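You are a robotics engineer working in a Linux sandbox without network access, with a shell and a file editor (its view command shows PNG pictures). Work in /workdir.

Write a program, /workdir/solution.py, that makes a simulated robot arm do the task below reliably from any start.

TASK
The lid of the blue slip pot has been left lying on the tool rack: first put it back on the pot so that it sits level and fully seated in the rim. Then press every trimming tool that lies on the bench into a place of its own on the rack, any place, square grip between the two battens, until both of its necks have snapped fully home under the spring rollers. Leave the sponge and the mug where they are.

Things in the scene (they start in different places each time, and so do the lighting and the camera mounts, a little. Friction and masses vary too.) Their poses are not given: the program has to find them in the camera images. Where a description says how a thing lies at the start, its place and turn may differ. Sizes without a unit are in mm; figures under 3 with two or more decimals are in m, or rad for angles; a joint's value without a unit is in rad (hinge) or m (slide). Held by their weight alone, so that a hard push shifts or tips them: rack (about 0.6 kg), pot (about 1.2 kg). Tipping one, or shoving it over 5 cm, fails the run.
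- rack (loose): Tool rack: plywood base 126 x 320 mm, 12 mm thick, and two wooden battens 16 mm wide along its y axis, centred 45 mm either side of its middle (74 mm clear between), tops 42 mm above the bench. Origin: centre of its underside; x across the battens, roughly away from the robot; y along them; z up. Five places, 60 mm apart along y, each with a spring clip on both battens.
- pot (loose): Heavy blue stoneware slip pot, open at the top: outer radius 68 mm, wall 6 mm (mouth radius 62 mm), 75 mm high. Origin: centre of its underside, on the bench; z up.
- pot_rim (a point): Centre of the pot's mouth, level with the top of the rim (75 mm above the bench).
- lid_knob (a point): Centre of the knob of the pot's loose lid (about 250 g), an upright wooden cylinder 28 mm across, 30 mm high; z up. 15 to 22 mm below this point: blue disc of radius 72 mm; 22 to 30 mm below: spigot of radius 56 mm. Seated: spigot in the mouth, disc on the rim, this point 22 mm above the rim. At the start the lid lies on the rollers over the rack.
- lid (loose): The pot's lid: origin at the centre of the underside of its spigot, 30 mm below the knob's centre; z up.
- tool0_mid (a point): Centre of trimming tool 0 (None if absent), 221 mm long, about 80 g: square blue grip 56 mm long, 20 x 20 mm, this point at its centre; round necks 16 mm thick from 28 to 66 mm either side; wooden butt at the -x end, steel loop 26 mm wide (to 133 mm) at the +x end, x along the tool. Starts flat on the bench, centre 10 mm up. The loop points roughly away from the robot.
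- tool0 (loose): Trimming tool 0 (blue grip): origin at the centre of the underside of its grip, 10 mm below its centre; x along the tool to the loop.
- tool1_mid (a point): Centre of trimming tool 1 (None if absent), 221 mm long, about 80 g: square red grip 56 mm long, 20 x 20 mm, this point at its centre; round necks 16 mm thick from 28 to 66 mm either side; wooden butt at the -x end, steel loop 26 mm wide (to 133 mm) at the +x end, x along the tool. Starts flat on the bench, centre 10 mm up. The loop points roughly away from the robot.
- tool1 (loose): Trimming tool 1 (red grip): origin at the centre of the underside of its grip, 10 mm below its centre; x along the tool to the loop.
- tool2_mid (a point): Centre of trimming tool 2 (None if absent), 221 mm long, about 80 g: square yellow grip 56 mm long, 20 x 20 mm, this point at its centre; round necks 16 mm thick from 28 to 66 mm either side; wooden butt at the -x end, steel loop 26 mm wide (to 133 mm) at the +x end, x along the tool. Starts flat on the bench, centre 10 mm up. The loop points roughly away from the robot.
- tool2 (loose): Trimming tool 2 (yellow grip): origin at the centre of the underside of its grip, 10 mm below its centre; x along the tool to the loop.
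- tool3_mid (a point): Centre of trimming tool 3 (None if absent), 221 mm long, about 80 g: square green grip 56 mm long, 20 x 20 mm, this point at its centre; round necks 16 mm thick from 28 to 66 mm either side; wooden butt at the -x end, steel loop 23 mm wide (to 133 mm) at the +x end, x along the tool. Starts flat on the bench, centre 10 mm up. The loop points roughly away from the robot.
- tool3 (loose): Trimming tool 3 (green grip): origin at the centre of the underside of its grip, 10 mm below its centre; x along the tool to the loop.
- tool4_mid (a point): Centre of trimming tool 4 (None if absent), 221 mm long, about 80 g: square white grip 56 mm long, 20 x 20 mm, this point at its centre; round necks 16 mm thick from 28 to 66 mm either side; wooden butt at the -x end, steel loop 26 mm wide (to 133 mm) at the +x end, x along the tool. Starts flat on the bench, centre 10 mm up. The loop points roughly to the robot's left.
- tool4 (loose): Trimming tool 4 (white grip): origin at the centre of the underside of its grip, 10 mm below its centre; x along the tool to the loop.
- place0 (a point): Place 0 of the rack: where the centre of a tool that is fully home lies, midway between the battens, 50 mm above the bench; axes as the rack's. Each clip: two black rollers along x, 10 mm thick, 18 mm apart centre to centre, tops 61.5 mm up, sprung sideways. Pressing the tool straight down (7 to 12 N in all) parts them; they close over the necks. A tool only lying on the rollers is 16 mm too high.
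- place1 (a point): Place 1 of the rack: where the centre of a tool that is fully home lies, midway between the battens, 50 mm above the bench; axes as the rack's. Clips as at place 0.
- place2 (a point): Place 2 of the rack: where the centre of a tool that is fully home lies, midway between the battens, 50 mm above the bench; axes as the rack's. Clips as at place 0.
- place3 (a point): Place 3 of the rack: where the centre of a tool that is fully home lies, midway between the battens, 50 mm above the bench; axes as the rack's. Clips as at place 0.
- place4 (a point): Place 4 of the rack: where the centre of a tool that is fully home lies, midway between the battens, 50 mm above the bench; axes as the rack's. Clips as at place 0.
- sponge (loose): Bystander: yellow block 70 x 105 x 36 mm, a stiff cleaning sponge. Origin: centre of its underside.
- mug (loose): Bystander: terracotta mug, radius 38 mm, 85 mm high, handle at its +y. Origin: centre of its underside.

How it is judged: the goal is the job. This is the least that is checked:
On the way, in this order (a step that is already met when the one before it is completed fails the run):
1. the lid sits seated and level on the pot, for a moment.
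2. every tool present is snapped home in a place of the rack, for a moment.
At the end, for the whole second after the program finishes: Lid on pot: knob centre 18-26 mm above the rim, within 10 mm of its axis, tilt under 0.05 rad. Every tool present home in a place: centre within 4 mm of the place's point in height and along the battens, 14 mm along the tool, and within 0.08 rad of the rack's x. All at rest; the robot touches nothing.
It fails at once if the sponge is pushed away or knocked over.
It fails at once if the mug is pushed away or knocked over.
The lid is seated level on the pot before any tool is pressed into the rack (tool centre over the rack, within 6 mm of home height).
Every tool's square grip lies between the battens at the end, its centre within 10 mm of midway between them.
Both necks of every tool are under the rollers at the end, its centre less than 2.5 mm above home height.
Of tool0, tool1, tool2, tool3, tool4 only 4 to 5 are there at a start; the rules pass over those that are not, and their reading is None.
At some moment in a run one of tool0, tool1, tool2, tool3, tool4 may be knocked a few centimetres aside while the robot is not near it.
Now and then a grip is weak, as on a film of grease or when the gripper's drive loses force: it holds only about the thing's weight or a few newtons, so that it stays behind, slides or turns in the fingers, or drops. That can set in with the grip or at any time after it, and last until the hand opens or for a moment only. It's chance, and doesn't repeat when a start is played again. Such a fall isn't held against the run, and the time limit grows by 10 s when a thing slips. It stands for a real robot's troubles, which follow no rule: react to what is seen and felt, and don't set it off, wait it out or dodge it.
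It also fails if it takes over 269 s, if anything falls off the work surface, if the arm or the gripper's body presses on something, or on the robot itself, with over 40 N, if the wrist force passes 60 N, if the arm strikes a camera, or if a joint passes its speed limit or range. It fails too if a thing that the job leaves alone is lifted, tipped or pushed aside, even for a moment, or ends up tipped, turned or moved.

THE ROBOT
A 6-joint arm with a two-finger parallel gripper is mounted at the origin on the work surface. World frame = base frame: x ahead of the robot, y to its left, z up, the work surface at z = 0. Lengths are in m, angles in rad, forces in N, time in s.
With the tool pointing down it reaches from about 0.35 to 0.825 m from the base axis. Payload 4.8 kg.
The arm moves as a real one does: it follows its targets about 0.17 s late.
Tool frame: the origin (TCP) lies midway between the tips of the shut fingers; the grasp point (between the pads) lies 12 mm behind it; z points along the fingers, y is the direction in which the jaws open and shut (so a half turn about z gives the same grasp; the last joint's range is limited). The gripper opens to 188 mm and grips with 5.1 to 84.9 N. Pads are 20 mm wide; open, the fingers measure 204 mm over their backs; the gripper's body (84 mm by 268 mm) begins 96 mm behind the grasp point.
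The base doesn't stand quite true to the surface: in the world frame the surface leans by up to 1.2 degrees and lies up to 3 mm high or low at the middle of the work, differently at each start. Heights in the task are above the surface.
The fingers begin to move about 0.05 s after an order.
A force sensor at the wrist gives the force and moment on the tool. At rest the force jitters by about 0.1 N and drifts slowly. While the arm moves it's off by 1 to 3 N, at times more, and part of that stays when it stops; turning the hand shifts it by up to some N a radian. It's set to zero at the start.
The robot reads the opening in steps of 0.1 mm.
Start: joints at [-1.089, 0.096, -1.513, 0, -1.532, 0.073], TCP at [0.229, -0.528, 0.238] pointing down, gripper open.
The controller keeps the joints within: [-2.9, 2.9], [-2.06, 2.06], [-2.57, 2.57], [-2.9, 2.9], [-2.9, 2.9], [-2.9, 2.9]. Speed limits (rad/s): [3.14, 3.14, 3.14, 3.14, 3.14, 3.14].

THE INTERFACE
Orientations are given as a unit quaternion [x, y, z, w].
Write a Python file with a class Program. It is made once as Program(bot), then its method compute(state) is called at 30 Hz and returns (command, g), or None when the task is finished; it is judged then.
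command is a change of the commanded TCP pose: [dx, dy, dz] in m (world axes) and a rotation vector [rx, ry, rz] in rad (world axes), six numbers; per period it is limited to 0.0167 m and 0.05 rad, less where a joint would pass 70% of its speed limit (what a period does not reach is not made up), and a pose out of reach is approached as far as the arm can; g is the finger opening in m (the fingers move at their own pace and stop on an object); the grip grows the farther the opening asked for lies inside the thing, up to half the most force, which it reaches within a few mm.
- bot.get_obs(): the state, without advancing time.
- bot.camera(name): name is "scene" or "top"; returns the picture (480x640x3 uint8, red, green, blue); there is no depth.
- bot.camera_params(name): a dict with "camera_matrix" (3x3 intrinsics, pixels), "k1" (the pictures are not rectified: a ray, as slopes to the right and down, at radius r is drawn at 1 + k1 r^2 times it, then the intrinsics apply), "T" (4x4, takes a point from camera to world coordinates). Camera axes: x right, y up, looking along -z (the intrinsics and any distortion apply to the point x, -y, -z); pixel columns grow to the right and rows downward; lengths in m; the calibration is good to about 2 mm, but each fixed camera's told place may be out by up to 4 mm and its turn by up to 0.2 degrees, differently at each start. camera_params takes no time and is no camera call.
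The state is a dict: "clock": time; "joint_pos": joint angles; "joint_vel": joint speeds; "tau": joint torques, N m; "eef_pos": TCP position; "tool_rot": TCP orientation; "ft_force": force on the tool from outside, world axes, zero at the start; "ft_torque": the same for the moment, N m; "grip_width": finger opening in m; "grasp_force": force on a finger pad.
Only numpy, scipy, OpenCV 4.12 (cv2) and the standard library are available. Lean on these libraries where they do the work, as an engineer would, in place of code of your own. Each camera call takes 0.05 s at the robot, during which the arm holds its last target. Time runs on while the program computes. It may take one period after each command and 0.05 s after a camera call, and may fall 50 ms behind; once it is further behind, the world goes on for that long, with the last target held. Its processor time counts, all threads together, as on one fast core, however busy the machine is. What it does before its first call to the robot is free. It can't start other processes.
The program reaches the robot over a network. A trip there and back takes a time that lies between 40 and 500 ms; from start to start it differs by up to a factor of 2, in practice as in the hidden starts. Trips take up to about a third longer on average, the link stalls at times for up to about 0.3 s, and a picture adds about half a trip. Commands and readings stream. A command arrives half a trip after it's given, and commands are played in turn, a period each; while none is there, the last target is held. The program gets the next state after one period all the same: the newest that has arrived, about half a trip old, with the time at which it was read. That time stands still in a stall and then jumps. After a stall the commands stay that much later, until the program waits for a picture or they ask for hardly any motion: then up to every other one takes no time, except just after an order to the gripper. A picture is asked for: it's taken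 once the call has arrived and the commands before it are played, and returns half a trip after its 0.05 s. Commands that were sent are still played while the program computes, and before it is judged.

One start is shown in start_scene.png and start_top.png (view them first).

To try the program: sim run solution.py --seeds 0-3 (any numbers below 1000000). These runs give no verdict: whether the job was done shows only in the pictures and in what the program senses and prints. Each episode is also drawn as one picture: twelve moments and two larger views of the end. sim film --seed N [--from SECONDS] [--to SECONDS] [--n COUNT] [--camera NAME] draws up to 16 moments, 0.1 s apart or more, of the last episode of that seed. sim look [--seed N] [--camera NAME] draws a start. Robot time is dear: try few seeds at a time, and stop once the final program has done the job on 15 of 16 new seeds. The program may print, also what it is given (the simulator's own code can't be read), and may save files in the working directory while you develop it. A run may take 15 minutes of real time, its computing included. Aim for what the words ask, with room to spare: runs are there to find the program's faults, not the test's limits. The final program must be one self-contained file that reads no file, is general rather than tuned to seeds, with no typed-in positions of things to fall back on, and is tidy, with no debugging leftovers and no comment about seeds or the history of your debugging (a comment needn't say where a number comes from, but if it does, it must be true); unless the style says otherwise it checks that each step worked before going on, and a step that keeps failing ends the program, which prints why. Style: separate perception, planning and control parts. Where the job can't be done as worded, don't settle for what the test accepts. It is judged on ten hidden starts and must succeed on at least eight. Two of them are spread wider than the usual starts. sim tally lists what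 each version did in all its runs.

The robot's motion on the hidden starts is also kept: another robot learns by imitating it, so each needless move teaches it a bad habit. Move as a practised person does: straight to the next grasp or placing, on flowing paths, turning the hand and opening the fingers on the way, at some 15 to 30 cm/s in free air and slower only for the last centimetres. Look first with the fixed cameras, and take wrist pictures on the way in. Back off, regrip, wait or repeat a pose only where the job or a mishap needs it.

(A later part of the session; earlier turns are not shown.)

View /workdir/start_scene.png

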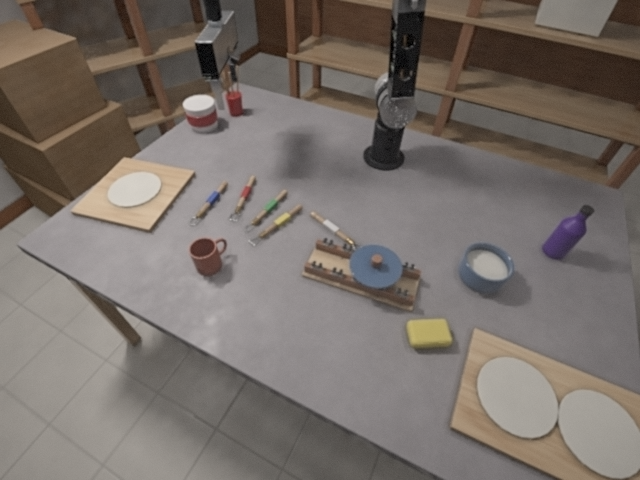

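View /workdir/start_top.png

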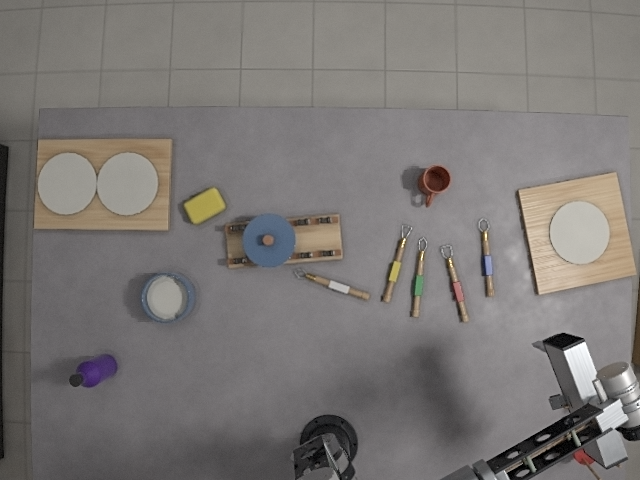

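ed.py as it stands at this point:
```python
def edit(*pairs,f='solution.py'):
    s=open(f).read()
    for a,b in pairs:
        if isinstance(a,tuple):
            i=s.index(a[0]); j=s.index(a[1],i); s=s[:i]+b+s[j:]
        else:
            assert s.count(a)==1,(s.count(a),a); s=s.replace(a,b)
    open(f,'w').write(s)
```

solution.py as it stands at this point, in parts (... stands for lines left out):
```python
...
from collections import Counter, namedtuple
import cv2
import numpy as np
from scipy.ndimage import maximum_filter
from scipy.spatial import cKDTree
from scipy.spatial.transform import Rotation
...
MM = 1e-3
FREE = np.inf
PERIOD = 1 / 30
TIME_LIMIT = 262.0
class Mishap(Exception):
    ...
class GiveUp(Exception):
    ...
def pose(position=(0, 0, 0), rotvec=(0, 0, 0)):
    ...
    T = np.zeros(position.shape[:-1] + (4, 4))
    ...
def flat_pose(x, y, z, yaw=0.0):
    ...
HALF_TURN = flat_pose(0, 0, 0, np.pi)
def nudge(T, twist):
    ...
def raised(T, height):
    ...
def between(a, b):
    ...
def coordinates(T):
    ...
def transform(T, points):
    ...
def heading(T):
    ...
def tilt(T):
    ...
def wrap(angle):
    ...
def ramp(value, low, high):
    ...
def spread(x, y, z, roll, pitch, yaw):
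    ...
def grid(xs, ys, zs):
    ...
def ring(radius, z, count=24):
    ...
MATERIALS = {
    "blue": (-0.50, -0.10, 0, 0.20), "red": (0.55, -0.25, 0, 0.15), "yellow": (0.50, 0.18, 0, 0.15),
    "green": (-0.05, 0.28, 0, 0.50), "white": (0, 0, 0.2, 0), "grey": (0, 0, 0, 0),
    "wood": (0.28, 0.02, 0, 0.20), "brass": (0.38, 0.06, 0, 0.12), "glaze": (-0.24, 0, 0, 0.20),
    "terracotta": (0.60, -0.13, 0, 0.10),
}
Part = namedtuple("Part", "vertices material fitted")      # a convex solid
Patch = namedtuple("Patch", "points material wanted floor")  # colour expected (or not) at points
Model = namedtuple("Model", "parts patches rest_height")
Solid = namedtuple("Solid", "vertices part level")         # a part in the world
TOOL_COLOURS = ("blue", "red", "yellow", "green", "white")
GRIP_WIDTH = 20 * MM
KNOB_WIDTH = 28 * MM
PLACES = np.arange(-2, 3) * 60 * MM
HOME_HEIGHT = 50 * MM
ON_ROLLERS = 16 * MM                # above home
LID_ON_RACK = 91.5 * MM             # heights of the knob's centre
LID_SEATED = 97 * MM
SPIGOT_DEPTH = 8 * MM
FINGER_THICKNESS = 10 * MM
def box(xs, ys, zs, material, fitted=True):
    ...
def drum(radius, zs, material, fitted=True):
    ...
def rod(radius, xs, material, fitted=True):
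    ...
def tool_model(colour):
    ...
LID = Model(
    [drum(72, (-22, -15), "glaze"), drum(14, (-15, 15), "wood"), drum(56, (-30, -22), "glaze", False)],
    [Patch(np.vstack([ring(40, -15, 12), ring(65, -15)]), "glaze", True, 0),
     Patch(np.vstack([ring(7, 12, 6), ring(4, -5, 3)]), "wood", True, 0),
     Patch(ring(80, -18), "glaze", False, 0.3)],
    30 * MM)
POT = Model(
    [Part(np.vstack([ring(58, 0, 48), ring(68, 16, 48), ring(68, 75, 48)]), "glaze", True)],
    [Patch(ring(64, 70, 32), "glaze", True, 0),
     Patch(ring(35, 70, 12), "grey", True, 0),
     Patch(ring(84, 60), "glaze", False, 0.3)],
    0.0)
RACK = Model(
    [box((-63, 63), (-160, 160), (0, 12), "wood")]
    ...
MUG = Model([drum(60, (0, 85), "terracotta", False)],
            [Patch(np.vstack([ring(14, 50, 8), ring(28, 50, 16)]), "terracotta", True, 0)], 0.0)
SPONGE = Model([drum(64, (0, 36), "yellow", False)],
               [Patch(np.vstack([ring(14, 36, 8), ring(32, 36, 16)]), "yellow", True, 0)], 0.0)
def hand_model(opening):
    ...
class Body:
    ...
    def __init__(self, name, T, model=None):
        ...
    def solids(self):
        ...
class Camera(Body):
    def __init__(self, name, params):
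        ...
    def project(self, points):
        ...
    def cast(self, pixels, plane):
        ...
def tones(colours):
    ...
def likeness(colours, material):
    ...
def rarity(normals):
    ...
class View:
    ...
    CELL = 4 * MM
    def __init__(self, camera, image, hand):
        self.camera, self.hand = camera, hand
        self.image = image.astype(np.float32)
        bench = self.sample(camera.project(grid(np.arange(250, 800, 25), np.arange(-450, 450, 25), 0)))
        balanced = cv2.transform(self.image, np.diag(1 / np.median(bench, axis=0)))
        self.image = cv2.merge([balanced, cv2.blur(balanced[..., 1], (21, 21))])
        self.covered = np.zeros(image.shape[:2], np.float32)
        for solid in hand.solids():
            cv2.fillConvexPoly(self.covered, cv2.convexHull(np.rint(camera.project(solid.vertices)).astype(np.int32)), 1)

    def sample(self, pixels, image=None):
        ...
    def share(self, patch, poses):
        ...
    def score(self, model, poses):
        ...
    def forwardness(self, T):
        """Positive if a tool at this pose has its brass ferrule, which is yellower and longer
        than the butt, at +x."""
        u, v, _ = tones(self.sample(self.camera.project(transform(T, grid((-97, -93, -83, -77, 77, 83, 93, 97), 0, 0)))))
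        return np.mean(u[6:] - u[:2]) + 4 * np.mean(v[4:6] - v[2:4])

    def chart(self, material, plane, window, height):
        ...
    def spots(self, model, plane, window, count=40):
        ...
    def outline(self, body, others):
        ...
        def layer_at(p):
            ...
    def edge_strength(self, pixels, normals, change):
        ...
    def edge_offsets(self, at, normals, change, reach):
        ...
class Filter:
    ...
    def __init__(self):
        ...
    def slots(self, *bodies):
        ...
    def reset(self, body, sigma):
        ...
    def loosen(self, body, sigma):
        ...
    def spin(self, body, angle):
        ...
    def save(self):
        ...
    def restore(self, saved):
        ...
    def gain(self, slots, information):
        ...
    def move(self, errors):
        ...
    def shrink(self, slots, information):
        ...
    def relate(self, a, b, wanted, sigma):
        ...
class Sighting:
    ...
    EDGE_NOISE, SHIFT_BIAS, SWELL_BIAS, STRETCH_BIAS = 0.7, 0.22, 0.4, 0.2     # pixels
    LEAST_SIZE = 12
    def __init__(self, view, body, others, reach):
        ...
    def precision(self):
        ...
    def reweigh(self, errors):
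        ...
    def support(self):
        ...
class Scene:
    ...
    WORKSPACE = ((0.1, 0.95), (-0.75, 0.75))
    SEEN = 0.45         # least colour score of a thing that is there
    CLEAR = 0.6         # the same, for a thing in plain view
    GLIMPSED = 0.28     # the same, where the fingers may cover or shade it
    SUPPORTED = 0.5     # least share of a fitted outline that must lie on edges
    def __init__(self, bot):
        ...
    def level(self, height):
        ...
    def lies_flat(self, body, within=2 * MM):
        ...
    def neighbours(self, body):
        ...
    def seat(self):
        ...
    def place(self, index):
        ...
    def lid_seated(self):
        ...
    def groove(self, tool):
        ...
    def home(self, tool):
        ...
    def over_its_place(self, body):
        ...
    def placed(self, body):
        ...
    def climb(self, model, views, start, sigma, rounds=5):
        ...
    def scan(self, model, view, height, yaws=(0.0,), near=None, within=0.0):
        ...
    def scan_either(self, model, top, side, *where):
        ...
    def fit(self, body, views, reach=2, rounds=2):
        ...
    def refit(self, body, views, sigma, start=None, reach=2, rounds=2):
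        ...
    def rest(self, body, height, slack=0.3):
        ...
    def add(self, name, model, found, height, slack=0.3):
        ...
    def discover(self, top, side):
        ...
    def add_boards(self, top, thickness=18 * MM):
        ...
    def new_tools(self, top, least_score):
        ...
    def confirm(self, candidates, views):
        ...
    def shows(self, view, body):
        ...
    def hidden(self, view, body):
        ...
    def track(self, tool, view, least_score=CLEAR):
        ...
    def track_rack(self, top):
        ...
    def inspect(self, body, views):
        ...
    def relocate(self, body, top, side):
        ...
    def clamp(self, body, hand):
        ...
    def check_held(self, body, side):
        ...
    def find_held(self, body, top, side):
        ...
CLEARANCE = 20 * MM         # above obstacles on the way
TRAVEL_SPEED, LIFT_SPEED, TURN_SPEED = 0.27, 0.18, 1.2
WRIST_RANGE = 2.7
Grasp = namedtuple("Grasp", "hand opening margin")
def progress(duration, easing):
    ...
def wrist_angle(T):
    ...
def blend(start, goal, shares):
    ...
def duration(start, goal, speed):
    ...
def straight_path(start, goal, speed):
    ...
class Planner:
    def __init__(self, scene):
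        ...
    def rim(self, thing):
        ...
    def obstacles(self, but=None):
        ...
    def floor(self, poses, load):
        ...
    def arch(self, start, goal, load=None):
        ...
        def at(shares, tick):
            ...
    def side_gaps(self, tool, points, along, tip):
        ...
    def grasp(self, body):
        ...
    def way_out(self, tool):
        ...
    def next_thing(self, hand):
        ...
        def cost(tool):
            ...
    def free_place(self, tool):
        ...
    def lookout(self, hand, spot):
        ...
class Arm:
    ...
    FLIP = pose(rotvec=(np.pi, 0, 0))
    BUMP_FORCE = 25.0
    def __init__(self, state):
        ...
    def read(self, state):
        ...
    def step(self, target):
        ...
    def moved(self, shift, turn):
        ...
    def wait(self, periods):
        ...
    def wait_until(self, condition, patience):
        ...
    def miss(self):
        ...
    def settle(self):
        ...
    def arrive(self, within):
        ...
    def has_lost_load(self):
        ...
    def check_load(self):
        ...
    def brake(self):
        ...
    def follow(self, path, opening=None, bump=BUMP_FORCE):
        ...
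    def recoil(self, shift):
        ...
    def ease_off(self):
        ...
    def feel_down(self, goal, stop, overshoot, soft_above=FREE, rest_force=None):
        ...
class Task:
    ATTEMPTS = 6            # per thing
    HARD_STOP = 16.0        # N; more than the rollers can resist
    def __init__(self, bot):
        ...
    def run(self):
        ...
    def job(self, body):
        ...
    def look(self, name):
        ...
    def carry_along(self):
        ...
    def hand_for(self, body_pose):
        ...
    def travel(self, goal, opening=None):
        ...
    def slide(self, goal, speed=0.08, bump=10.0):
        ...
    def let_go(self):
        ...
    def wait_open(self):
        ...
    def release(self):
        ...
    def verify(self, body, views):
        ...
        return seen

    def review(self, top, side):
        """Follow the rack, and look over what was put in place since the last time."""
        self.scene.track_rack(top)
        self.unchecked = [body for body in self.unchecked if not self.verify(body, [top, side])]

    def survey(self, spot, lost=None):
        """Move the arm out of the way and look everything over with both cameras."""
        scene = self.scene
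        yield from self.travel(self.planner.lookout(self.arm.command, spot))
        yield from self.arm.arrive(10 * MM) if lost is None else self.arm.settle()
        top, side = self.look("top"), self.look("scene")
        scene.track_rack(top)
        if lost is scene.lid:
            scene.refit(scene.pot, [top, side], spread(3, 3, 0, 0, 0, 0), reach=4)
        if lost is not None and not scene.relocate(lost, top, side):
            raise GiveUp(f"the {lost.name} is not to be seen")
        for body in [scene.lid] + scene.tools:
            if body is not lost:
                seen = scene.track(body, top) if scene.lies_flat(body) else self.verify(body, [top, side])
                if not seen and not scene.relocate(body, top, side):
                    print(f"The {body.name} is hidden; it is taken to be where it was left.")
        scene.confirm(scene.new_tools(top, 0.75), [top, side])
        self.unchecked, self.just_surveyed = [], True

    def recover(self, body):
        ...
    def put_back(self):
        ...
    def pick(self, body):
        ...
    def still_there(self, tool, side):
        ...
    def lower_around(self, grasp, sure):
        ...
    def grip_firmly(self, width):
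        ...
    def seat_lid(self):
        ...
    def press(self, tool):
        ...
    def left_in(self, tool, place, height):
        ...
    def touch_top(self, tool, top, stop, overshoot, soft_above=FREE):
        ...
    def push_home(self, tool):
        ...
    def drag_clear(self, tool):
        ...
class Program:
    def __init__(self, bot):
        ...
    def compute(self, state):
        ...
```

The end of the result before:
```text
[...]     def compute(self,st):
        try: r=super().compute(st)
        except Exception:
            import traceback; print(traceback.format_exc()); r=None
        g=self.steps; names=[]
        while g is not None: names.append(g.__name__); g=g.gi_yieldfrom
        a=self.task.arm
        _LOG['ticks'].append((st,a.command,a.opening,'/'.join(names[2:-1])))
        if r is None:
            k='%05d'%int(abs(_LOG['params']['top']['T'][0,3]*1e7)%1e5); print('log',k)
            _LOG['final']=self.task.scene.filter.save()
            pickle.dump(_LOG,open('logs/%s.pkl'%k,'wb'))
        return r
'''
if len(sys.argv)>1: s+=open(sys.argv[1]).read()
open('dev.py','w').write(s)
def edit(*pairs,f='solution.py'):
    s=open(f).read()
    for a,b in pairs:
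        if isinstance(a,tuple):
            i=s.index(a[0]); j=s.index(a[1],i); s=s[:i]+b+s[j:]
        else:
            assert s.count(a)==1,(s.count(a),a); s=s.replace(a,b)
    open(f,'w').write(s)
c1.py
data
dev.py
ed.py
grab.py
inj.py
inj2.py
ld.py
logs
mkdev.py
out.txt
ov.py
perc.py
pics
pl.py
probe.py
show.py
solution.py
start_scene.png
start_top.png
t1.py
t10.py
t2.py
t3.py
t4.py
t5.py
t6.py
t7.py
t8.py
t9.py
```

```bash
cd /workdir && sed -n 345,405p solution.py; echo .......; sed -n 975,1070p solution.py
```

```text
            points = part.vertices[loop[side]] * (1 - share) + part.vertices[loop[side + 1]] * share
            at = self.camera.project(transform(body.pose, points))
            normals = sides[side][:, ::-1] * (1, -1) / lengths[side, None]
            outside = layer_at(at + normals)
            change = colours[layer] - colours[outside]
            change[change[:, :2].any(axis=1), 2] = 0        # hue is the better guide: shade leaves it be
            clean = (layer_at(at - 0.7 * normals) == layer) & (outside < layer)
            clean &= np.all(colours[layer_at(at - 2 * normals)] == colours[layer], axis=1)
            clean &= np.all(colours[layer_at(at + 2.2 * normals)] == colours[outside], axis=1)
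            clean &= np.linalg.norm(change, axis=1) > 0.15
            change = change / np.maximum(np.linalg.norm(change, axis=1, keepdims=True), 1e-9)
            found.append([array[clean] for array in (points, at, normals, change)])
        return [np.vstack(arrays) for arrays in zip(*found)]

    def edge_strength(self, pixels, normals, change):
        step = self.sample(pixels - 0.6 * normals[:, None]) - self.sample(pixels + 0.6 * normals[:, None])
        red, green, blue = step[..., 0], step[..., 1], step[..., 2]
        chroma = (red - blue) * change[:, :1] + 1.5 * (green - (red + blue) / 2) * change[:, 1:2]
        light = (red + green + blue) / 3
        return chroma + 0.25 * light * change[:, 2:] + 0.1 * np.abs(light)

    def edge_offsets(self, at, normals, change, reach):
        """Distance along each normal to the picture's edge, and the trust in it. The outline is
        first slid as a whole by up to `reach` pixels."""
        shifts = np.stack(np.meshgrid(*[np.arange(-reach, reach + 1.0)] * 2), -1).reshape(-1, 2)
        strength = np.minimum(self.edge_strength(at[:, None] + shifts, normals, change), 0.15)
        strength = np.average(strength, axis=0, weights=rarity(normals))
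        shift = shifts[np.argmax(strength - 0.0003 * np.sum(shifts ** 2, axis=1))]
        steps = np.arange(-2, 2.1, 0.5)
        profile = self.edge_strength(at[:, None] + shift + normals[:, None] * steps[:, None], normals, change)
        peak = profile.argmax(1)
        inner = np.clip(peak, 1, len(steps) - 2)
        before, top, after = (profile[np.arange(len(at)), inner + k] for k in (-1, 0, 1))
        fine = np.clip(0.5 * (after - before) / np.maximum(2 * top - before - after, 1e-6), -1, 1)
        return normals @ shift + steps[inner] + 0.5 * fine, ramp(top, 0.012, 0.04) * (peak == inner)


class Filter:
    """Kalman filter over the poses of bodies; each has six errors in its own axes."""

    def __init__(self):
        self.bodies, self.covariance = [], np.zeros((0, 0))

    def slots(self, *bodies):
        return np.concatenate([6 * self.bodies.index(body) + np.arange(6) for body in bodies])

    def reset(self, body, sigma):
        """Forget all that is known of the body along the axes for which sigma is not zero."""
        if body not in self.bodies:
            self.bodies.append(body)
            self.covariance = np.pad(self.covariance, (0, 6))
        slots = self.slots(body)[sigma > 0]
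        self.covariance[slots] = self.covariance[:, slots] = 0
        self.loosen(body, sigma)

    def loosen(self, body, sigma):
        slots = self.slots(body)
        self.covariance[slots, slots] += sigma ** 2

    def spin(self, body, angle):
        """Turn the axes of a round body about its z."""
.......
    def step(self, target):
        shift = target[:3, 3] - self.command[:3, 3]
        turn = Rotation.from_matrix(target[:3, :3] @ self.command[:3, :3].T).as_rotvec()
        shift = shift / max(1.0, np.linalg.norm(shift) / 0.016)
        turn = turn / max(1.0, np.linalg.norm(turn) / 0.048)
        self.velocity, self.command = np.r_[shift, turn], self.moved(shift, turn)
        yield self.velocity, self.opening

    def moved(self, shift, turn):
        T = pose(rotvec=turn) @ self.command
        T[:3, 3] = self.command[:3, 3] + shift
        return T

    def wait(self, periods):
        for _ in range(periods):
            yield from self.step(self.command)

    def wait_until(self, condition, patience):
        deadline = self.clock + patience
        while not condition() and self.clock < deadline:
            yield from self.step(self.command)
        return condition()

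    def miss(self):
        return np.linalg.norm(self.hand[:3, 3] - self.command[:3, 3])

    def settle(self):
        """Come to rest in free air and take the measured pose as the commanded one."""
        yield from self.wait(6)
        yield from self.arrive(15 * MM)
        if (yield from self.wait_until(lambda: self.joint_speed < 0.012, 1.5)):
            self.command = self.hand

    def arrive(self, within):
        yield from self.wait_until(lambda: self.miss() < within, 0.8)

    def has_lost_load(self):
        return self.held_width is not None and self.width < self.held_width - 5.5 * MM

    def check_load(self):
        if self.has_lost_load():
            raise Mishap("it slipped out of the fingers")

    def brake(self):
        velocity = self.velocity
        for share in (0.8, 0.6, 0.4, 0.2):
            yield from self.step(self.moved(share * velocity[:3], share * velocity[3:]))

    def follow(self, path, opening=None, bump=BUMP_FORCE):
        """Play a path. The fingers go to `opening` once the hand is well on its way."""
        start = self.command[:3, 3]
        for target in path:
            if opening is not None and np.linalg.norm(target[:2, 3] - start[:2]) > 30 * MM:
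                self.opening = opening
            yield from self.step(target)
            self.check_load()
            push, shift = np.linalg.norm(self.force), self.velocity[:3]
            if -self.force @ shift > bump * np.linalg.norm(shift) or push > bump + 15.0:
                yield from self.recoil(3 * MM * self.force / push)
                raise Mishap("the hand bumped into something")
        if opening is not None:
            self.opening = opening

    def recoil(self, shift):
        """Take the command back to where the hand really is, plus a shift."""
        target = pose(shift) @ self.hand
        while not np.allclose(self.command, target, atol=1e-5):
            yield from self.step(target)
        yield from self.wait(2)

    def ease_off(self):
        yield from self.recoil(np.array([0, 0, 1 * MM]))

    def feel_down(self, goal, stop, overshoot, soft_above=FREE, rest_force=None):
        """Sink towards and past the goal until the force `stop` is felt; returns the height
        above the goal then, or None if `overshoot` was used up. The arm is stiff and answers
        late, so the command may lead the hand only a little, and a little more while it is
        higher than `soft_above`, where nothing hard is to be met."""
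        rest_force = self.force if rest_force is None else rest_force
        up, deadline = goal[:3, 2], self.clock + 10.0
        while self.clock < deadline:
            height, push = up @ (self.hand[:3, 3] - goal[:3, 3]), self.force - rest_force
            if push @ up > stop:
                return height
            if height < -overshoot:
                break
            lead = (3.2 + np.clip(push @ up / 5, 0, 3.3)) * MM
            lowest = min(height - lead, max(height - 6.5 * MM, soft_above - 3 * MM))
            sink = np.clip(0.5 * (up @ (self.command[:3, 3] - goal[:3, 3]) - lowest), 0, 0.025 * PERIOD)
            across = push @ goal[:3, 1]
            give = 0.3 * MM * PERIOD * (across - np.clip(across, -1.5, 1.5))
            yield from self.step(pose(give * goal[:3, 1] - sink * up) @ self.command)
            self.check_load()
        return None
```

```bash
cd /workdir && cat > e9.py <<'EOF'
from ed import edit
edit(
("""            cv2.fillConvexPoly(self.covered, cv2.convexHull(np.rint(camera.project(solid.vertices)).astype(np.int32)), 1)
""","""            corners = np.rint(camera.project(solid.vertices)).astype(np.int32)
            cv2.fillConvexPoly(self.covered, cv2.convexHull(corners), 1)
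"""),
("""        u, v, _ = tones(self.sample(self.camera.project(transform(T, grid((-97, -93, -83, -77, 77, 83, 93, 97), 0, 0)))))
""","""        ends = transform(T, grid((-97, -93, -83, -77, 77, 83, 93, 97), 0, 0))
        u, v, _ = tones(self.sample(self.camera.project(ends)))
"""),
("""        while not np.allclose(self.command, target, atol=1e-5):
            yield from self.step(target)
        yield from self.wait(2)
""","""        yield from self.step(target)
        while np.abs(self.velocity).max() > 1e-6:
            yield from self.step(target)
        yield from self.wait(1)
"""),
(("    def survey(self, spot, lost=None):","        for body in [scene.lid] + scene.tools:"),
'''    def look_from_afar(self, spot, at_rest):
        """Move the arm out of the way and take both views."""
        yield from self.travel(self.planner.lookout(self.arm.command, spot))
        yield from self.arm.settle() if at_rest else self.arm.arrive(10 * MM)
        views = self.look("top"), self.look("scene")
        self.scene.track_rack(views[0])
        return views

    def survey(self, spot, lost=None):
        """Look everything over with both cameras, and first of all find what was lost."""
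        scene = self.scene
        top, side = yield from self.look_from_afar(spot, at_rest=lost is not None)
        if lost is scene.lid:
            scene.refit(scene.pot, [top, side], spread(3, 3, 0, 0, 0, 0), reach=4)
        if lost is not None and not scene.relocate(lost, top, side):
            top, side = yield from self.look_from_afar(self.arm.hand[:3, 3], at_rest=True)
            if not scene.relocate(lost, top, side):
                raise GiveUp(f"the {lost.name} is not to be seen")
'''),
("""                seen = scene.track(body, top) if scene.lies_flat(body) else self.verify(body, [top, side])
""","""                waiting = body is not scene.lid and scene.lies_flat(body)
                seen = scene.track(body, top) if waiting else self.verify(body, [top, side])
"""),
)
EOF
python3 e9.py; awk 'length>120{print FILENAME": "FNR}' solution.py; python3 -m pyflakes solution.py 2>&1 | head
python3 - <<'EOF'
import re,ast
s=open('/workdir/solution.py').read()
t=ast.parse(s)
names=set()
for n in ast.walk(t):
    if isinstance(n,(ast.FunctionDef,ast.ClassDef)): names.add(n.name)
    if isinstance(n,ast.Name) and isinstance(n.ctx,ast.Store): names.add(n.id)
    if isinstance(n,ast.Attribute) and isinstance(n.ctx,ast.Store): names.add(n.attr)
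print([n for n in names if len(re.findall(r'\b%s\b'%n,s))<2])
EOF
python3 mkdev.py; sim run dev.py --seeds 100-103
```

```text
['Program', 'cast', 'compute']
seed 100: ran (45.87 s, 2.32 s of it while the program computed)
  peaks (forces smoothed over 0.04 s; joint_speed as a share of its limit): {'wrist_N': 20.6, 'joint_speed': 0.54}
  printed:
    10.5 s, lid: it met the pot too soon
    Done: the lid is on the pot and 4 tools are in the rack.
    log 68528
seed 101: ran (66.65 s, 2.88 s of it while the program computed)
  peaks (forces smoothed over 0.04 s; joint_speed as a share of its limit): {'wrist_N': 24.92, 'joint_speed': 0.43}
  printed:
    12.6 s, white tool: it is not where it was
    18.9 s, yellow tool: it slipped out of the fingers
    24.2 s, yellow tool: it stopped short of home
    Done: the lid is on the pot and 5 tools are in the rack.
    log 27035
seed 102: ran (48.8 s, 2.16 s of it while the program computed)
  peaks (forces smoothed over 0.04 s; joint_speed as a share of its limit): {'wrist_N': 22.9, 'joint_speed': 0.49}
  printed:
    Done: the lid is on the pot and 4 tools are in the rack.
    log 21594
seed 103: ran (53.48 s, 3.47 s of it while the program computed)
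  peaks (forces smoothed over 0.04 s; joint_speed as a share of its limit): {'wrist_N': 7.96, 'joint_speed': 0.24}
  printed:
    10.0 s, lid: it met the pot too soon
    17.7 s, lid: it met the pot too soon
    25.7 s, lid: it met the pot too soon
    33.5 s, lid: it met the pot too soon
    41.3 s, lid: it met the pot too soon
    49.2 s, lid: it met the pot too soon
    Stopped: the lid is still not in place after 6 attempts.
    log 20728
seed 100 drawn, picture: /workdir/pics/film_36_100.png
seed 101 drawn, picture: /workdir/pics/film_36_101.png
seed 102 drawn, picture: /workdir/pics/film_36_102.png
seed 103 drawn, picture: /workdir/pics/film_36_103.png
4 run
```

View /workdir/pics/film_36_103.png

```bash
cd /workdir && python3 show.py 20728 | head -90; echo; python3 show.py 68528 | head -50; cat show.py
```

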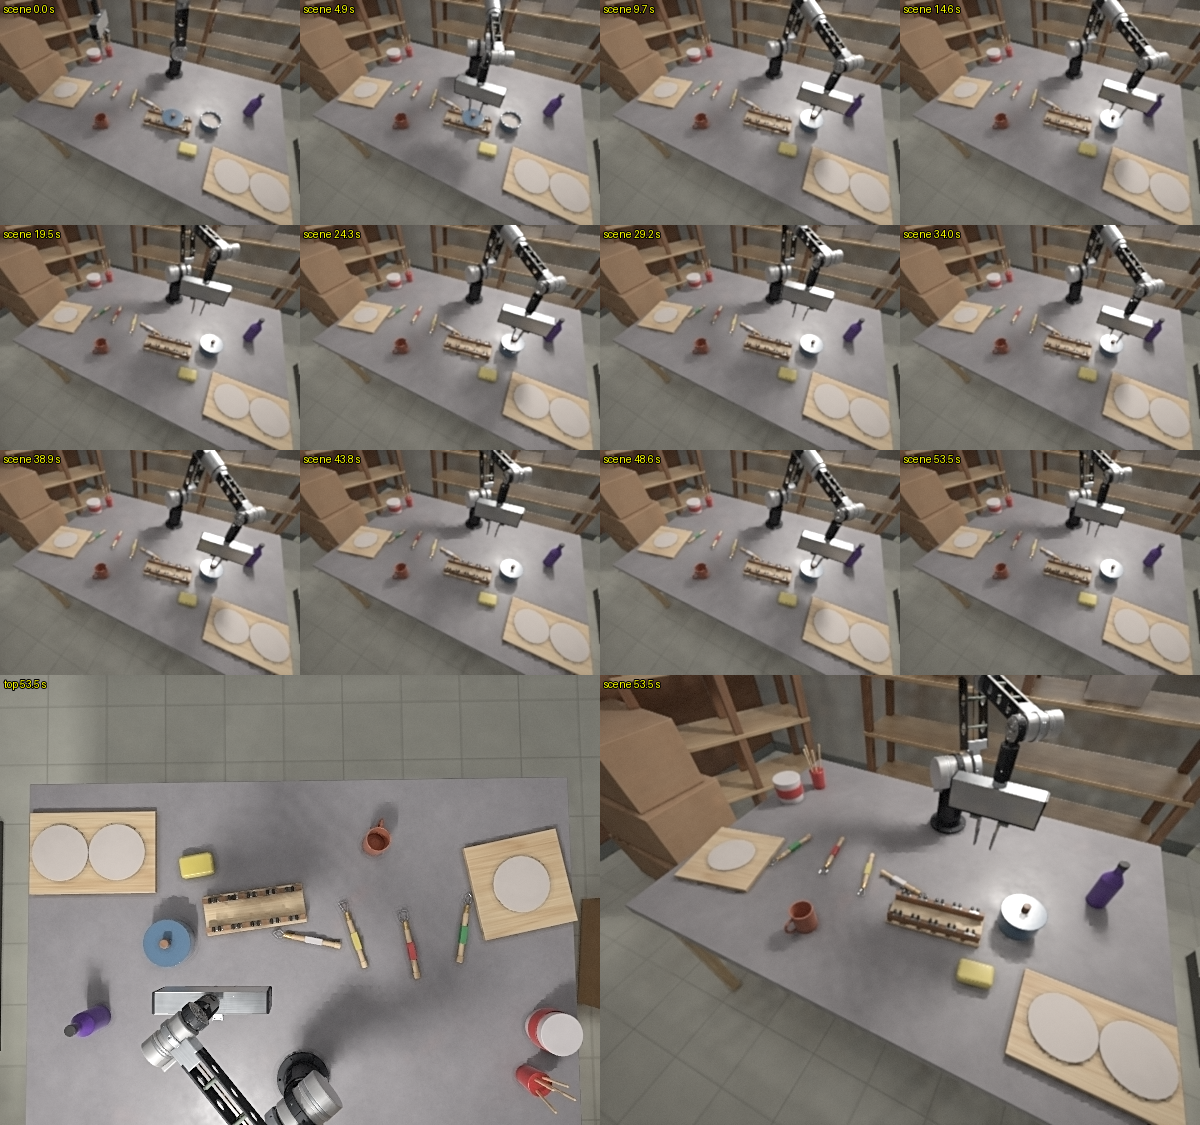

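```text
0.34 fit rack ['top', 'scene'] -> 0.72 [ -3.5 -10.7  -2.1 -10.2   0.2 -12.4] (32 ms)
0.34 fit lid ['top', 'scene'] -> 0.97 [ -4.   -6.2   0.5   9.1 -12.6  -0.1] (36 ms)
0.34 fit pot ['top', 'scene'] -> 0.77 [-5.1 -4.5 -2.6 -3.5 -5.9  3.5] (31 ms)
0.34 fit red tool ['top', 'scene'] -> 0.97 [-2.5 -1.9 -2.6  2.2 -6.9 36.1] (27 ms)
0.34 fit yellow tool ['top', 'scene'] -> 0.89 [ -4.5 -13.9  -0.5  -0.1  -1.5   8.7] (29 ms)
0.34 fit green tool ['top', 'scene'] -> 0.86 [ -0.8 -11.3  -0.1  -0.1  -0.1 -41.3] (27 ms)
0.34 fit white tool ['top', 'scene'] -> 0.89 [-6.2  6.9 -0.2  0.2 -0.6 34. ] (27 ms)
0.34 discover  ['top', 'scene'] ->   (1230 ms)
0.34 next_thing  [] ->   (0 ms)
0.34 arch  [] ->   (9 ms)
5.84 arch  [] ->   (9 ms)
7.90 fit lid ['scene'] -> 0.88 [-0.2  0.   0.6 -0.7 33.4 -0. ] (11 ms)
7.90 fit lid ['scene'] -> 0.95 [-0.1 -0.   0.4 -1.   3.6 -0. ] (12 ms)
7.90 check_held lid ['scene'] -> True [-0.1 -0.   0.4 -1.   3.6 -0. ] (23 ms)
9.57 feel -> 4.3 F [-0.6 -0.1  1.4] off [ 1.  -0.1  4.3 -0.1 -0.4  1.4]
9.85 fit red tool ['top'] -> 1.0 [-0.4 -0.1 -0.3 -0.4 -0.8 -0.4] (19 ms)
9.85 track red tool ['top'] -> True [-0.  0.  0.  0.  0. -0.] (19 ms)
9.85 fit yellow tool ['top'] -> 1.0 [-0.4 -0.1 -0.2 -0.2 -0.4 -0.2] (15 ms)
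9.85 track yellow tool ['top'] -> True [ 0.  0.  0.  0.  0. -0.] (15 ms)
9.85 fit green tool ['top'] -> 0.89 [-0.5  0.1 -0.1 -0.2  0.  -4. ] (15 ms)
9.85 track green tool ['top'] -> True [ 0. -0.  0. -0.  0.  0.] (15 ms)
9.85 fit white tool ['top'] -> 0.98 [-0.2 -0.6 -0.1 -0.1 -0.2 -0.5] (19 ms)
9.85 track white tool ['top'] -> True [ 0.  0. -0.  0.  0.  0.] (23 ms)
10.18 arch  [] ->   (8 ms)
12.48 fit rack ['top'] -> 0.83 [ 0.2 -0.8 -0.4 -0.8 -0.   0.7] (26 ms)
12.48 track_rack  ['top'] ->   (30 ms)
12.48 fit pot ['top', 'scene'] -> 0.46 [-1.9  0.4 -0.5 -0.6  0.5  2.4] (25 ms)
12.48 fit lid ['top', 'scene'] -> 0.92 [  -1.6    0.3   16.6 -110.6  -56.5    3.1] (51 ms)
12.48 relocate lid ['top', 'scene'] -> True [  1.1   1.1   1.1 -15.3  36.   -1.8] (130 ms)
12.48 fit red tool ['top'] -> 0.88 [-0.3 -0.3 -0.2 -0.5 -0.7 -0.2] (22 ms)
12.48 track red tool ['top'] -> True [ 0.  0. -0.  0.  0.  0.] (22 ms)
12.48 fit yellow tool ['top'] -> 0.93 [-0.6 -0.  -0.3 -0.  -0.5  1.7] (22 ms)
12.48 track yellow tool ['top'] -> True [ 0.  0.  0. -0.  0.  0.] (23 ms)
12.48 fit green tool ['top'] -> 0.89 [-0.4 -0.1 -0.1 -0.  -0.3 -0.9] (20 ms)
12.48 track green tool ['top'] -> True [ 0.  0. -0.  0.  0. -0.] (20 ms)
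12.48 fit white tool ['top'] -> 0.93 [-0.1 -0.4 -0.1 -0.3 -0.1 -1.4] (22 ms)
12.48 track white tool ['top'] -> True [ 0.  0.  0.  0.  0. -0.] (26 ms)
12.48 next_thing  [] ->   (0 ms)
12.48 arch  [] ->   (7 ms)
15.18 arch  [] ->   (6 ms)
15.98 fit lid ['scene'] -> 0.88 [  0.3   0.2   0.5   1.  -21.5  -0. ] (15 ms)
15.98 fit lid ['scene'] -> 0.88 [ 0.1  0.2  0.1  0.9 -6.6 -0.1] (11 ms)
15.98 check_held lid ['scene'] -> True [ 0.1  0.2  0.1  0.9 -6.6 -0.1] (31 ms)
17.33 feel -> 6.1 F [0.5 0.2 0.9] off [ 0.1 -0.4  6.1  0.3  0.2  0.6]
17.63 fit red tool ['top'] -> 0.96 [-0.4 -0.1 -0.2 -0.4 -0.7  0.4] (16 ms)
17.63 track red tool ['top'] -> True [ 0.  0. -0. -0.  0. -0.] (20 ms)
17.63 fit yellow tool ['top'] -> 1.0 [-0.4 -0.1 -0.2 -0.3 -0.4 -0.5] (15 ms)
17.63 track yellow tool ['top'] -> True [ 0.  0.  0. -0.  0. -0.] (19 ms)
17.63 fit green tool ['top'] -> 0.89 [-0.4  0.1 -0.  -0.2  0.1 -4.3] (15 ms)
17.63 track green tool ['top'] -> True [ 0.  0. -0. -0.  0.  0.] (19 ms)
17.63 fit white tool ['top'] -> 0.98 [-0.1 -0.5 -0.1 -0.1 -0.2 -1.4] (19 ms)
17.63 track white tool ['top'] -> True [ 0.  0.  0. -0.  0. -0.] (19 ms)
17.88 arch  [] ->   (10 ms)
20.38 fit rack ['top'] -> 0.83 [-0.2 -0.1 -0.3 -0.8 -0.3  1.1] (23 ms)
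20.38 track_rack  ['top'] ->   (31 ms)
20.38 fit pot ['top', 'scene'] -> 0.45 [-3.2  0.9 -0.5 -0.7  0.5 -2.9] (19 ms)
20.38 fit lid ['top', 'scene'] -> 0.92 [  -1.9    0.1   17.  -119.9  -60.6    3.7] (43 ms)
20.38 relocate lid ['top', 'scene'] -> True [  0.    0.3  -0.5 -17.2  40.2   0.4] (126 ms)
20.38 fit red tool ['top'] -> 0.92 [-0.5 -0.3 -0.2 -0.4 -0.6  0.3] (25 ms)
20.38 track red tool ['top'] -> True [ 0.  0.  0.  0.  0. -0.] (29 ms)
20.38 fit yellow tool ['top'] -> 0.97 [-0.6 -0.  -0.2  0.1 -0.4  1.1] (24 ms)
20.38 track yellow tool ['top'] -> True [ 0.  0.  0.  0.  0. -0.] (24 ms)
20.38 fit green tool ['top'] -> 0.89 [-0.9 -0.1 -0.2  0.1 -0.4 -0.5] (19 ms)
20.38 track green tool ['top'] -> True [-0. -0. -0. -0.  0. -0.] (23 ms)
20.38 fit white tool ['top'] -> 0.91 [-0.1 -0.4 -0.2 -0.3 -0.3 -1. ] (24 ms)
20.38 track white tool ['top'] -> True [ 0. -0. -0. -0.  0.  0.] (24 ms)
20.38 next_thing  [] ->   (0 ms)
20.38 arch  [] ->   (12 ms)
23.12 arch  [] ->   (7 ms)
23.91 fit lid ['scene'] -> 0.83 [  0.2   0.1   0.2   1.  -11.7  -0.1] (19 ms)
23.91 fit lid ['scene'] -> 0.85 [-0.1  0.1 -0.5  1.  -4.3 -0. ] (13 ms)
23.91 check_held lid ['scene'] -> True [-0.1  0.1 -0.5  1.  -4.3 -0. ] (32 ms)
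25.18 feel -> 5.8 F [0.1 0.9 2.1] off [ 0.9  0.4  5.8  1.2 -2.2  0.3]
25.48 fit red tool ['top'] -> 1.0 [-0.3 -0.1 -0.2 -0.3 -0.6 -0.1] (17 ms)
25.48 track red tool ['top'] -> True [-0.  0.  0.  0.  0. -0.] (19 ms)
25.48 fit yellow tool ['top'] -> 1.0 [-0.4 -0.1 -0.2 -0.2 -0.4 -0.4] (19 ms)
25.48 track yellow tool ['top'] -> True [ 0.  0.  0.  0.  0. -0.] (23 ms)
25.48 fit green tool ['top'] -> 0.0 [ 0.  0.  0. -0.  0. -0.] (24 ms)
25.48 fit green tool ['top'] -> 0.9 [ -0.1  -4.1   0.1  -0.4   0.  -35.7] (20 ms)
25.48 track green tool ['top'] -> True [ 17.5 -38.5   0.1  -0.3  -0.2  61.6] (60 ms)
25.48 fit white tool ['top'] -> 0.96 [-0.2 -0.5 -0.1 -0.1 -0.2  0.3] (23 ms)
25.48 track white tool ['top'] -> True [ 0.  0.  0. -0.  0.  0.] (25 ms)
25.80 arch  [] ->   (7 ms)
28.16 fit rack ['top'] -> 0.83 [-0.1 -0.2 -0.2 -0.5  0.1  0.3] (19 ms)
28.16 track_rack  ['top'] ->   (24 ms)
28.16 fit pot ['top', 'scene'] -> 0.41 [-3.1  2.5 -0.3 -0.2  0.4  9.4] (19 ms)
28.16 fit lid ['top', 'scene'] -> 0.9 [  -2.8   -0.6   15.5 -104.6  -65.5    3.4] (47 ms)
28.16 relocate lid ['top', 'scene'] -> True [  0.2  -0.1   0.  -15.4  44.8  10.5] (123 ms)
28.16 fit red tool ['top'] -> 0.87 [-0.5 -0.2 -0.1 -0.5 -0.6  0.7] (15 ms)
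28.16 track red tool ['top'] -> True [-0.  0. -0.  0.  0.  0.] (19 ms)

0.28 fit rack ['top', 'scene'] -> 0.82 [ -3.3  -0.2  -1.1  -3.8   3.  -13.6] (32 ms)
0.28 fit lid ['top', 'scene'] -> 0.99 [ 0.1  3.5  0.6 -2.8  0.4 -0. ] (46 ms)
0.28 fit pot ['top', 'scene'] -> 0.66 [-3.7  7.3 -0.6 -1.1  0.1 27.6] (26 ms)
0.28 fit red tool ['top', 'scene'] -> 0.98 [ 0.9  5.   0.5 -1.1  2.3 74.1] (30 ms)
0.28 fit yellow tool ['top', 'scene'] -> 0.9 [-1.1  3.5  1.  -2.5  1.3 57.5] (27 ms)
0.28 fit green tool ['top', 'scene'] -> 0.95 [ -1.3   3.4   0.1  -1.    0.1 -42.6] (27 ms)
0.28 fit white tool ['top', 'scene'] -> 0.93 [ 2.5  5.9 -0.1  0.1 -0.4 26.1] (37 ms)
0.28 discover  ['top', 'scene'] ->   (898 ms)
0.28 next_thing  [] ->   (0 ms)
0.28 arch  [] ->   (7 ms)
5.60 arch  [] ->   (11 ms)
8.57 fit lid ['scene'] -> 0.96 [-0.  -0.  -0.5 -0.2 24.3 -0. ] (9 ms)
8.57 fit lid ['scene'] -> 0.98 [-0.1  0.   0.  -0.6  3.2 -0.1] (11 ms)
8.57 check_held lid ['scene'] -> True [-0.1  0.   0.  -0.6  3.2 -0.1] (23 ms)
10.04 feel -> 4.6 F [-0.1  0.  -0.1] off [ 0.4 -1.1  4.6 -0.  -0.3 -0.1]
10.32 fit red tool ['top'] -> 0.94 [-0.1 -0.3 -0.1 -0.4 -0.3  0.7] (15 ms)
10.32 track red tool ['top'] -> True [ 0. -0.  0. -0.  0. -0.] (15 ms)
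10.32 fit yellow tool ['top'] -> 0.95 [ 0.   0.1 -0.1 -0.1 -0.1 -1.9] (15 ms)
10.32 track yellow tool ['top'] -> True [ 0. -0.  0.  0.  0. -0.] (19 ms)
10.32 fit green tool ['top'] -> 0.92 [ 0.   0.2  0.1 -0.7  0.   1.7] (17 ms)
10.32 track green tool ['top'] -> True [ 0.  0.  0.  0.  0. -0.] (20 ms)
10.32 fit white tool ['top'] -> 0.01 [-0.  -0.7 -0.   0.   0.  30.1] (19 ms)
10.32 fit white tool ['top'] -> 0.97 [-2.3  1.7 -0.1  0.6  0.1 53.6] (16 ms)
10.32 track white tool ['top'] -> True [ 15.4 -31.5  -0.1   0.7   0.2  53.2] (62 ms)
10.65 arch  [] ->   (10 ms)
12.97 fit rack ['top'] -> 0.79 [-0.2 -0.2 -0.2  0.   0.3  1.7] (15 ms)
12.97 track_rack  ['top'] ->   (23 ms)
12.97 fit pot ['top', 'scene'] -> 0.59 [-4.   2.5 -0.6 -1.   1.3 -7.5] (20 ms)
12.97 fit lid ['top', 'scene'] -> 0.94 [  1.3   0.5   3.9 -14.6 -25.1   0.2] (42 ms)
12.97 relocate lid ['top', 'scene'] -> True [  0.3  -1.1  -2.1  19.   23.1 -28.2] (125 ms)
12.97 fit red tool ['top'] -> 1.0 [-0.4 -0.3 -0.1 -0.5 -0.3  0.4] (24 ms)
12.97 track red tool ['top'] -> True [-0. -0.  0.  0.  0. -0.] (24 ms)
12.97 fit yellow tool ['top'] -> 0.97 [ 0.   0.2  0.  -0.2 -0.  -2.5] (19 ms)
12.97 track yellow tool ['top'] -> True [ 0. -0.  0.  0.  0. -0.] (19 ms)
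12.97 fit green tool ['top'] -> 0.95 [-0.1  0.2  0.2 -0.8  0.1  2.4] (20 ms)
12.97 track green tool ['top'] -> True [0. 0. 0. 0. 0. 0.] (20 ms)
12.97 fit white tool ['top'] -> 0.98 [ 0.2 -0.1  0.   0.4 -0.1 -0. ] (19 ms)
12.97 track white tool ['top'] -> True [-0.  0.  0. -0.  0.  0.] (19 ms)
12.97 next_thing  [] ->   (16 ms)
12.97 arch  [] ->   (3 ms)
15.13 fit white tool ['scene'] -> 0.66 [ 0.3 -0.7 -0.   0.1  0.  37. ] (21 ms)
15.13 track white tool ['scene'] -> True [-0.  0.  0. -0.  0.  0.] (55 ms)
16.15 fit rack ['top'] -> 0.72 [-0.1  0.1 -0.1 -0.1  0.1 -3.6] (16 ms)
16.15 track_rack  ['top'] ->   (19 ms)
16.24 arch  [] ->   (11 ms)
19.91 feel -> -1.0 F [-1.8  2.6 14.2] off [-0.8  0.  -1.   0.5  2.   0. ]
20.20 fit red tool ['top'] -> 0.92 [ 0.1 -0.4 -0.1 -0.5 -0.2  3. ] (19 ms)
20.20 track red tool ['top'] -> True [ 0. -0.  0. -0.  0.  0.] (23 ms)
20.20 fit yellow tool ['top'] -> 0.93 [ 0.   0.   0.1 -0.4  0.1 -4.4] (20 ms)
20.20 track yellow tool ['top'] -> True [0. 0. 0. 0. 0. 0.] (20 ms)
import pickle,sys,numpy as np
np.set_printoptions(precision=1,suppress=True,linewidth=200)
L=pickle.load(open('logs/%s.pkl'%sys.argv[1],'rb'))
if len(sys.argv)==2: print('\n'.join(L['ev']))
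else:
    a,b,k=map(float,sys.argv[2:5])
    for i,(st,c,g,n) in enumerate(L['ticks']):
        if a<=st['clock']<=b and i%k==0: print('%.2f'%st['clock'],st['eef_pos']*1e3,(c[:3,3]-st['eef_pos'])*1e3,st['ft_force'],'%.1f %.1f'%(st['grip_width']*1e3,st['grasp_force']),n)
```

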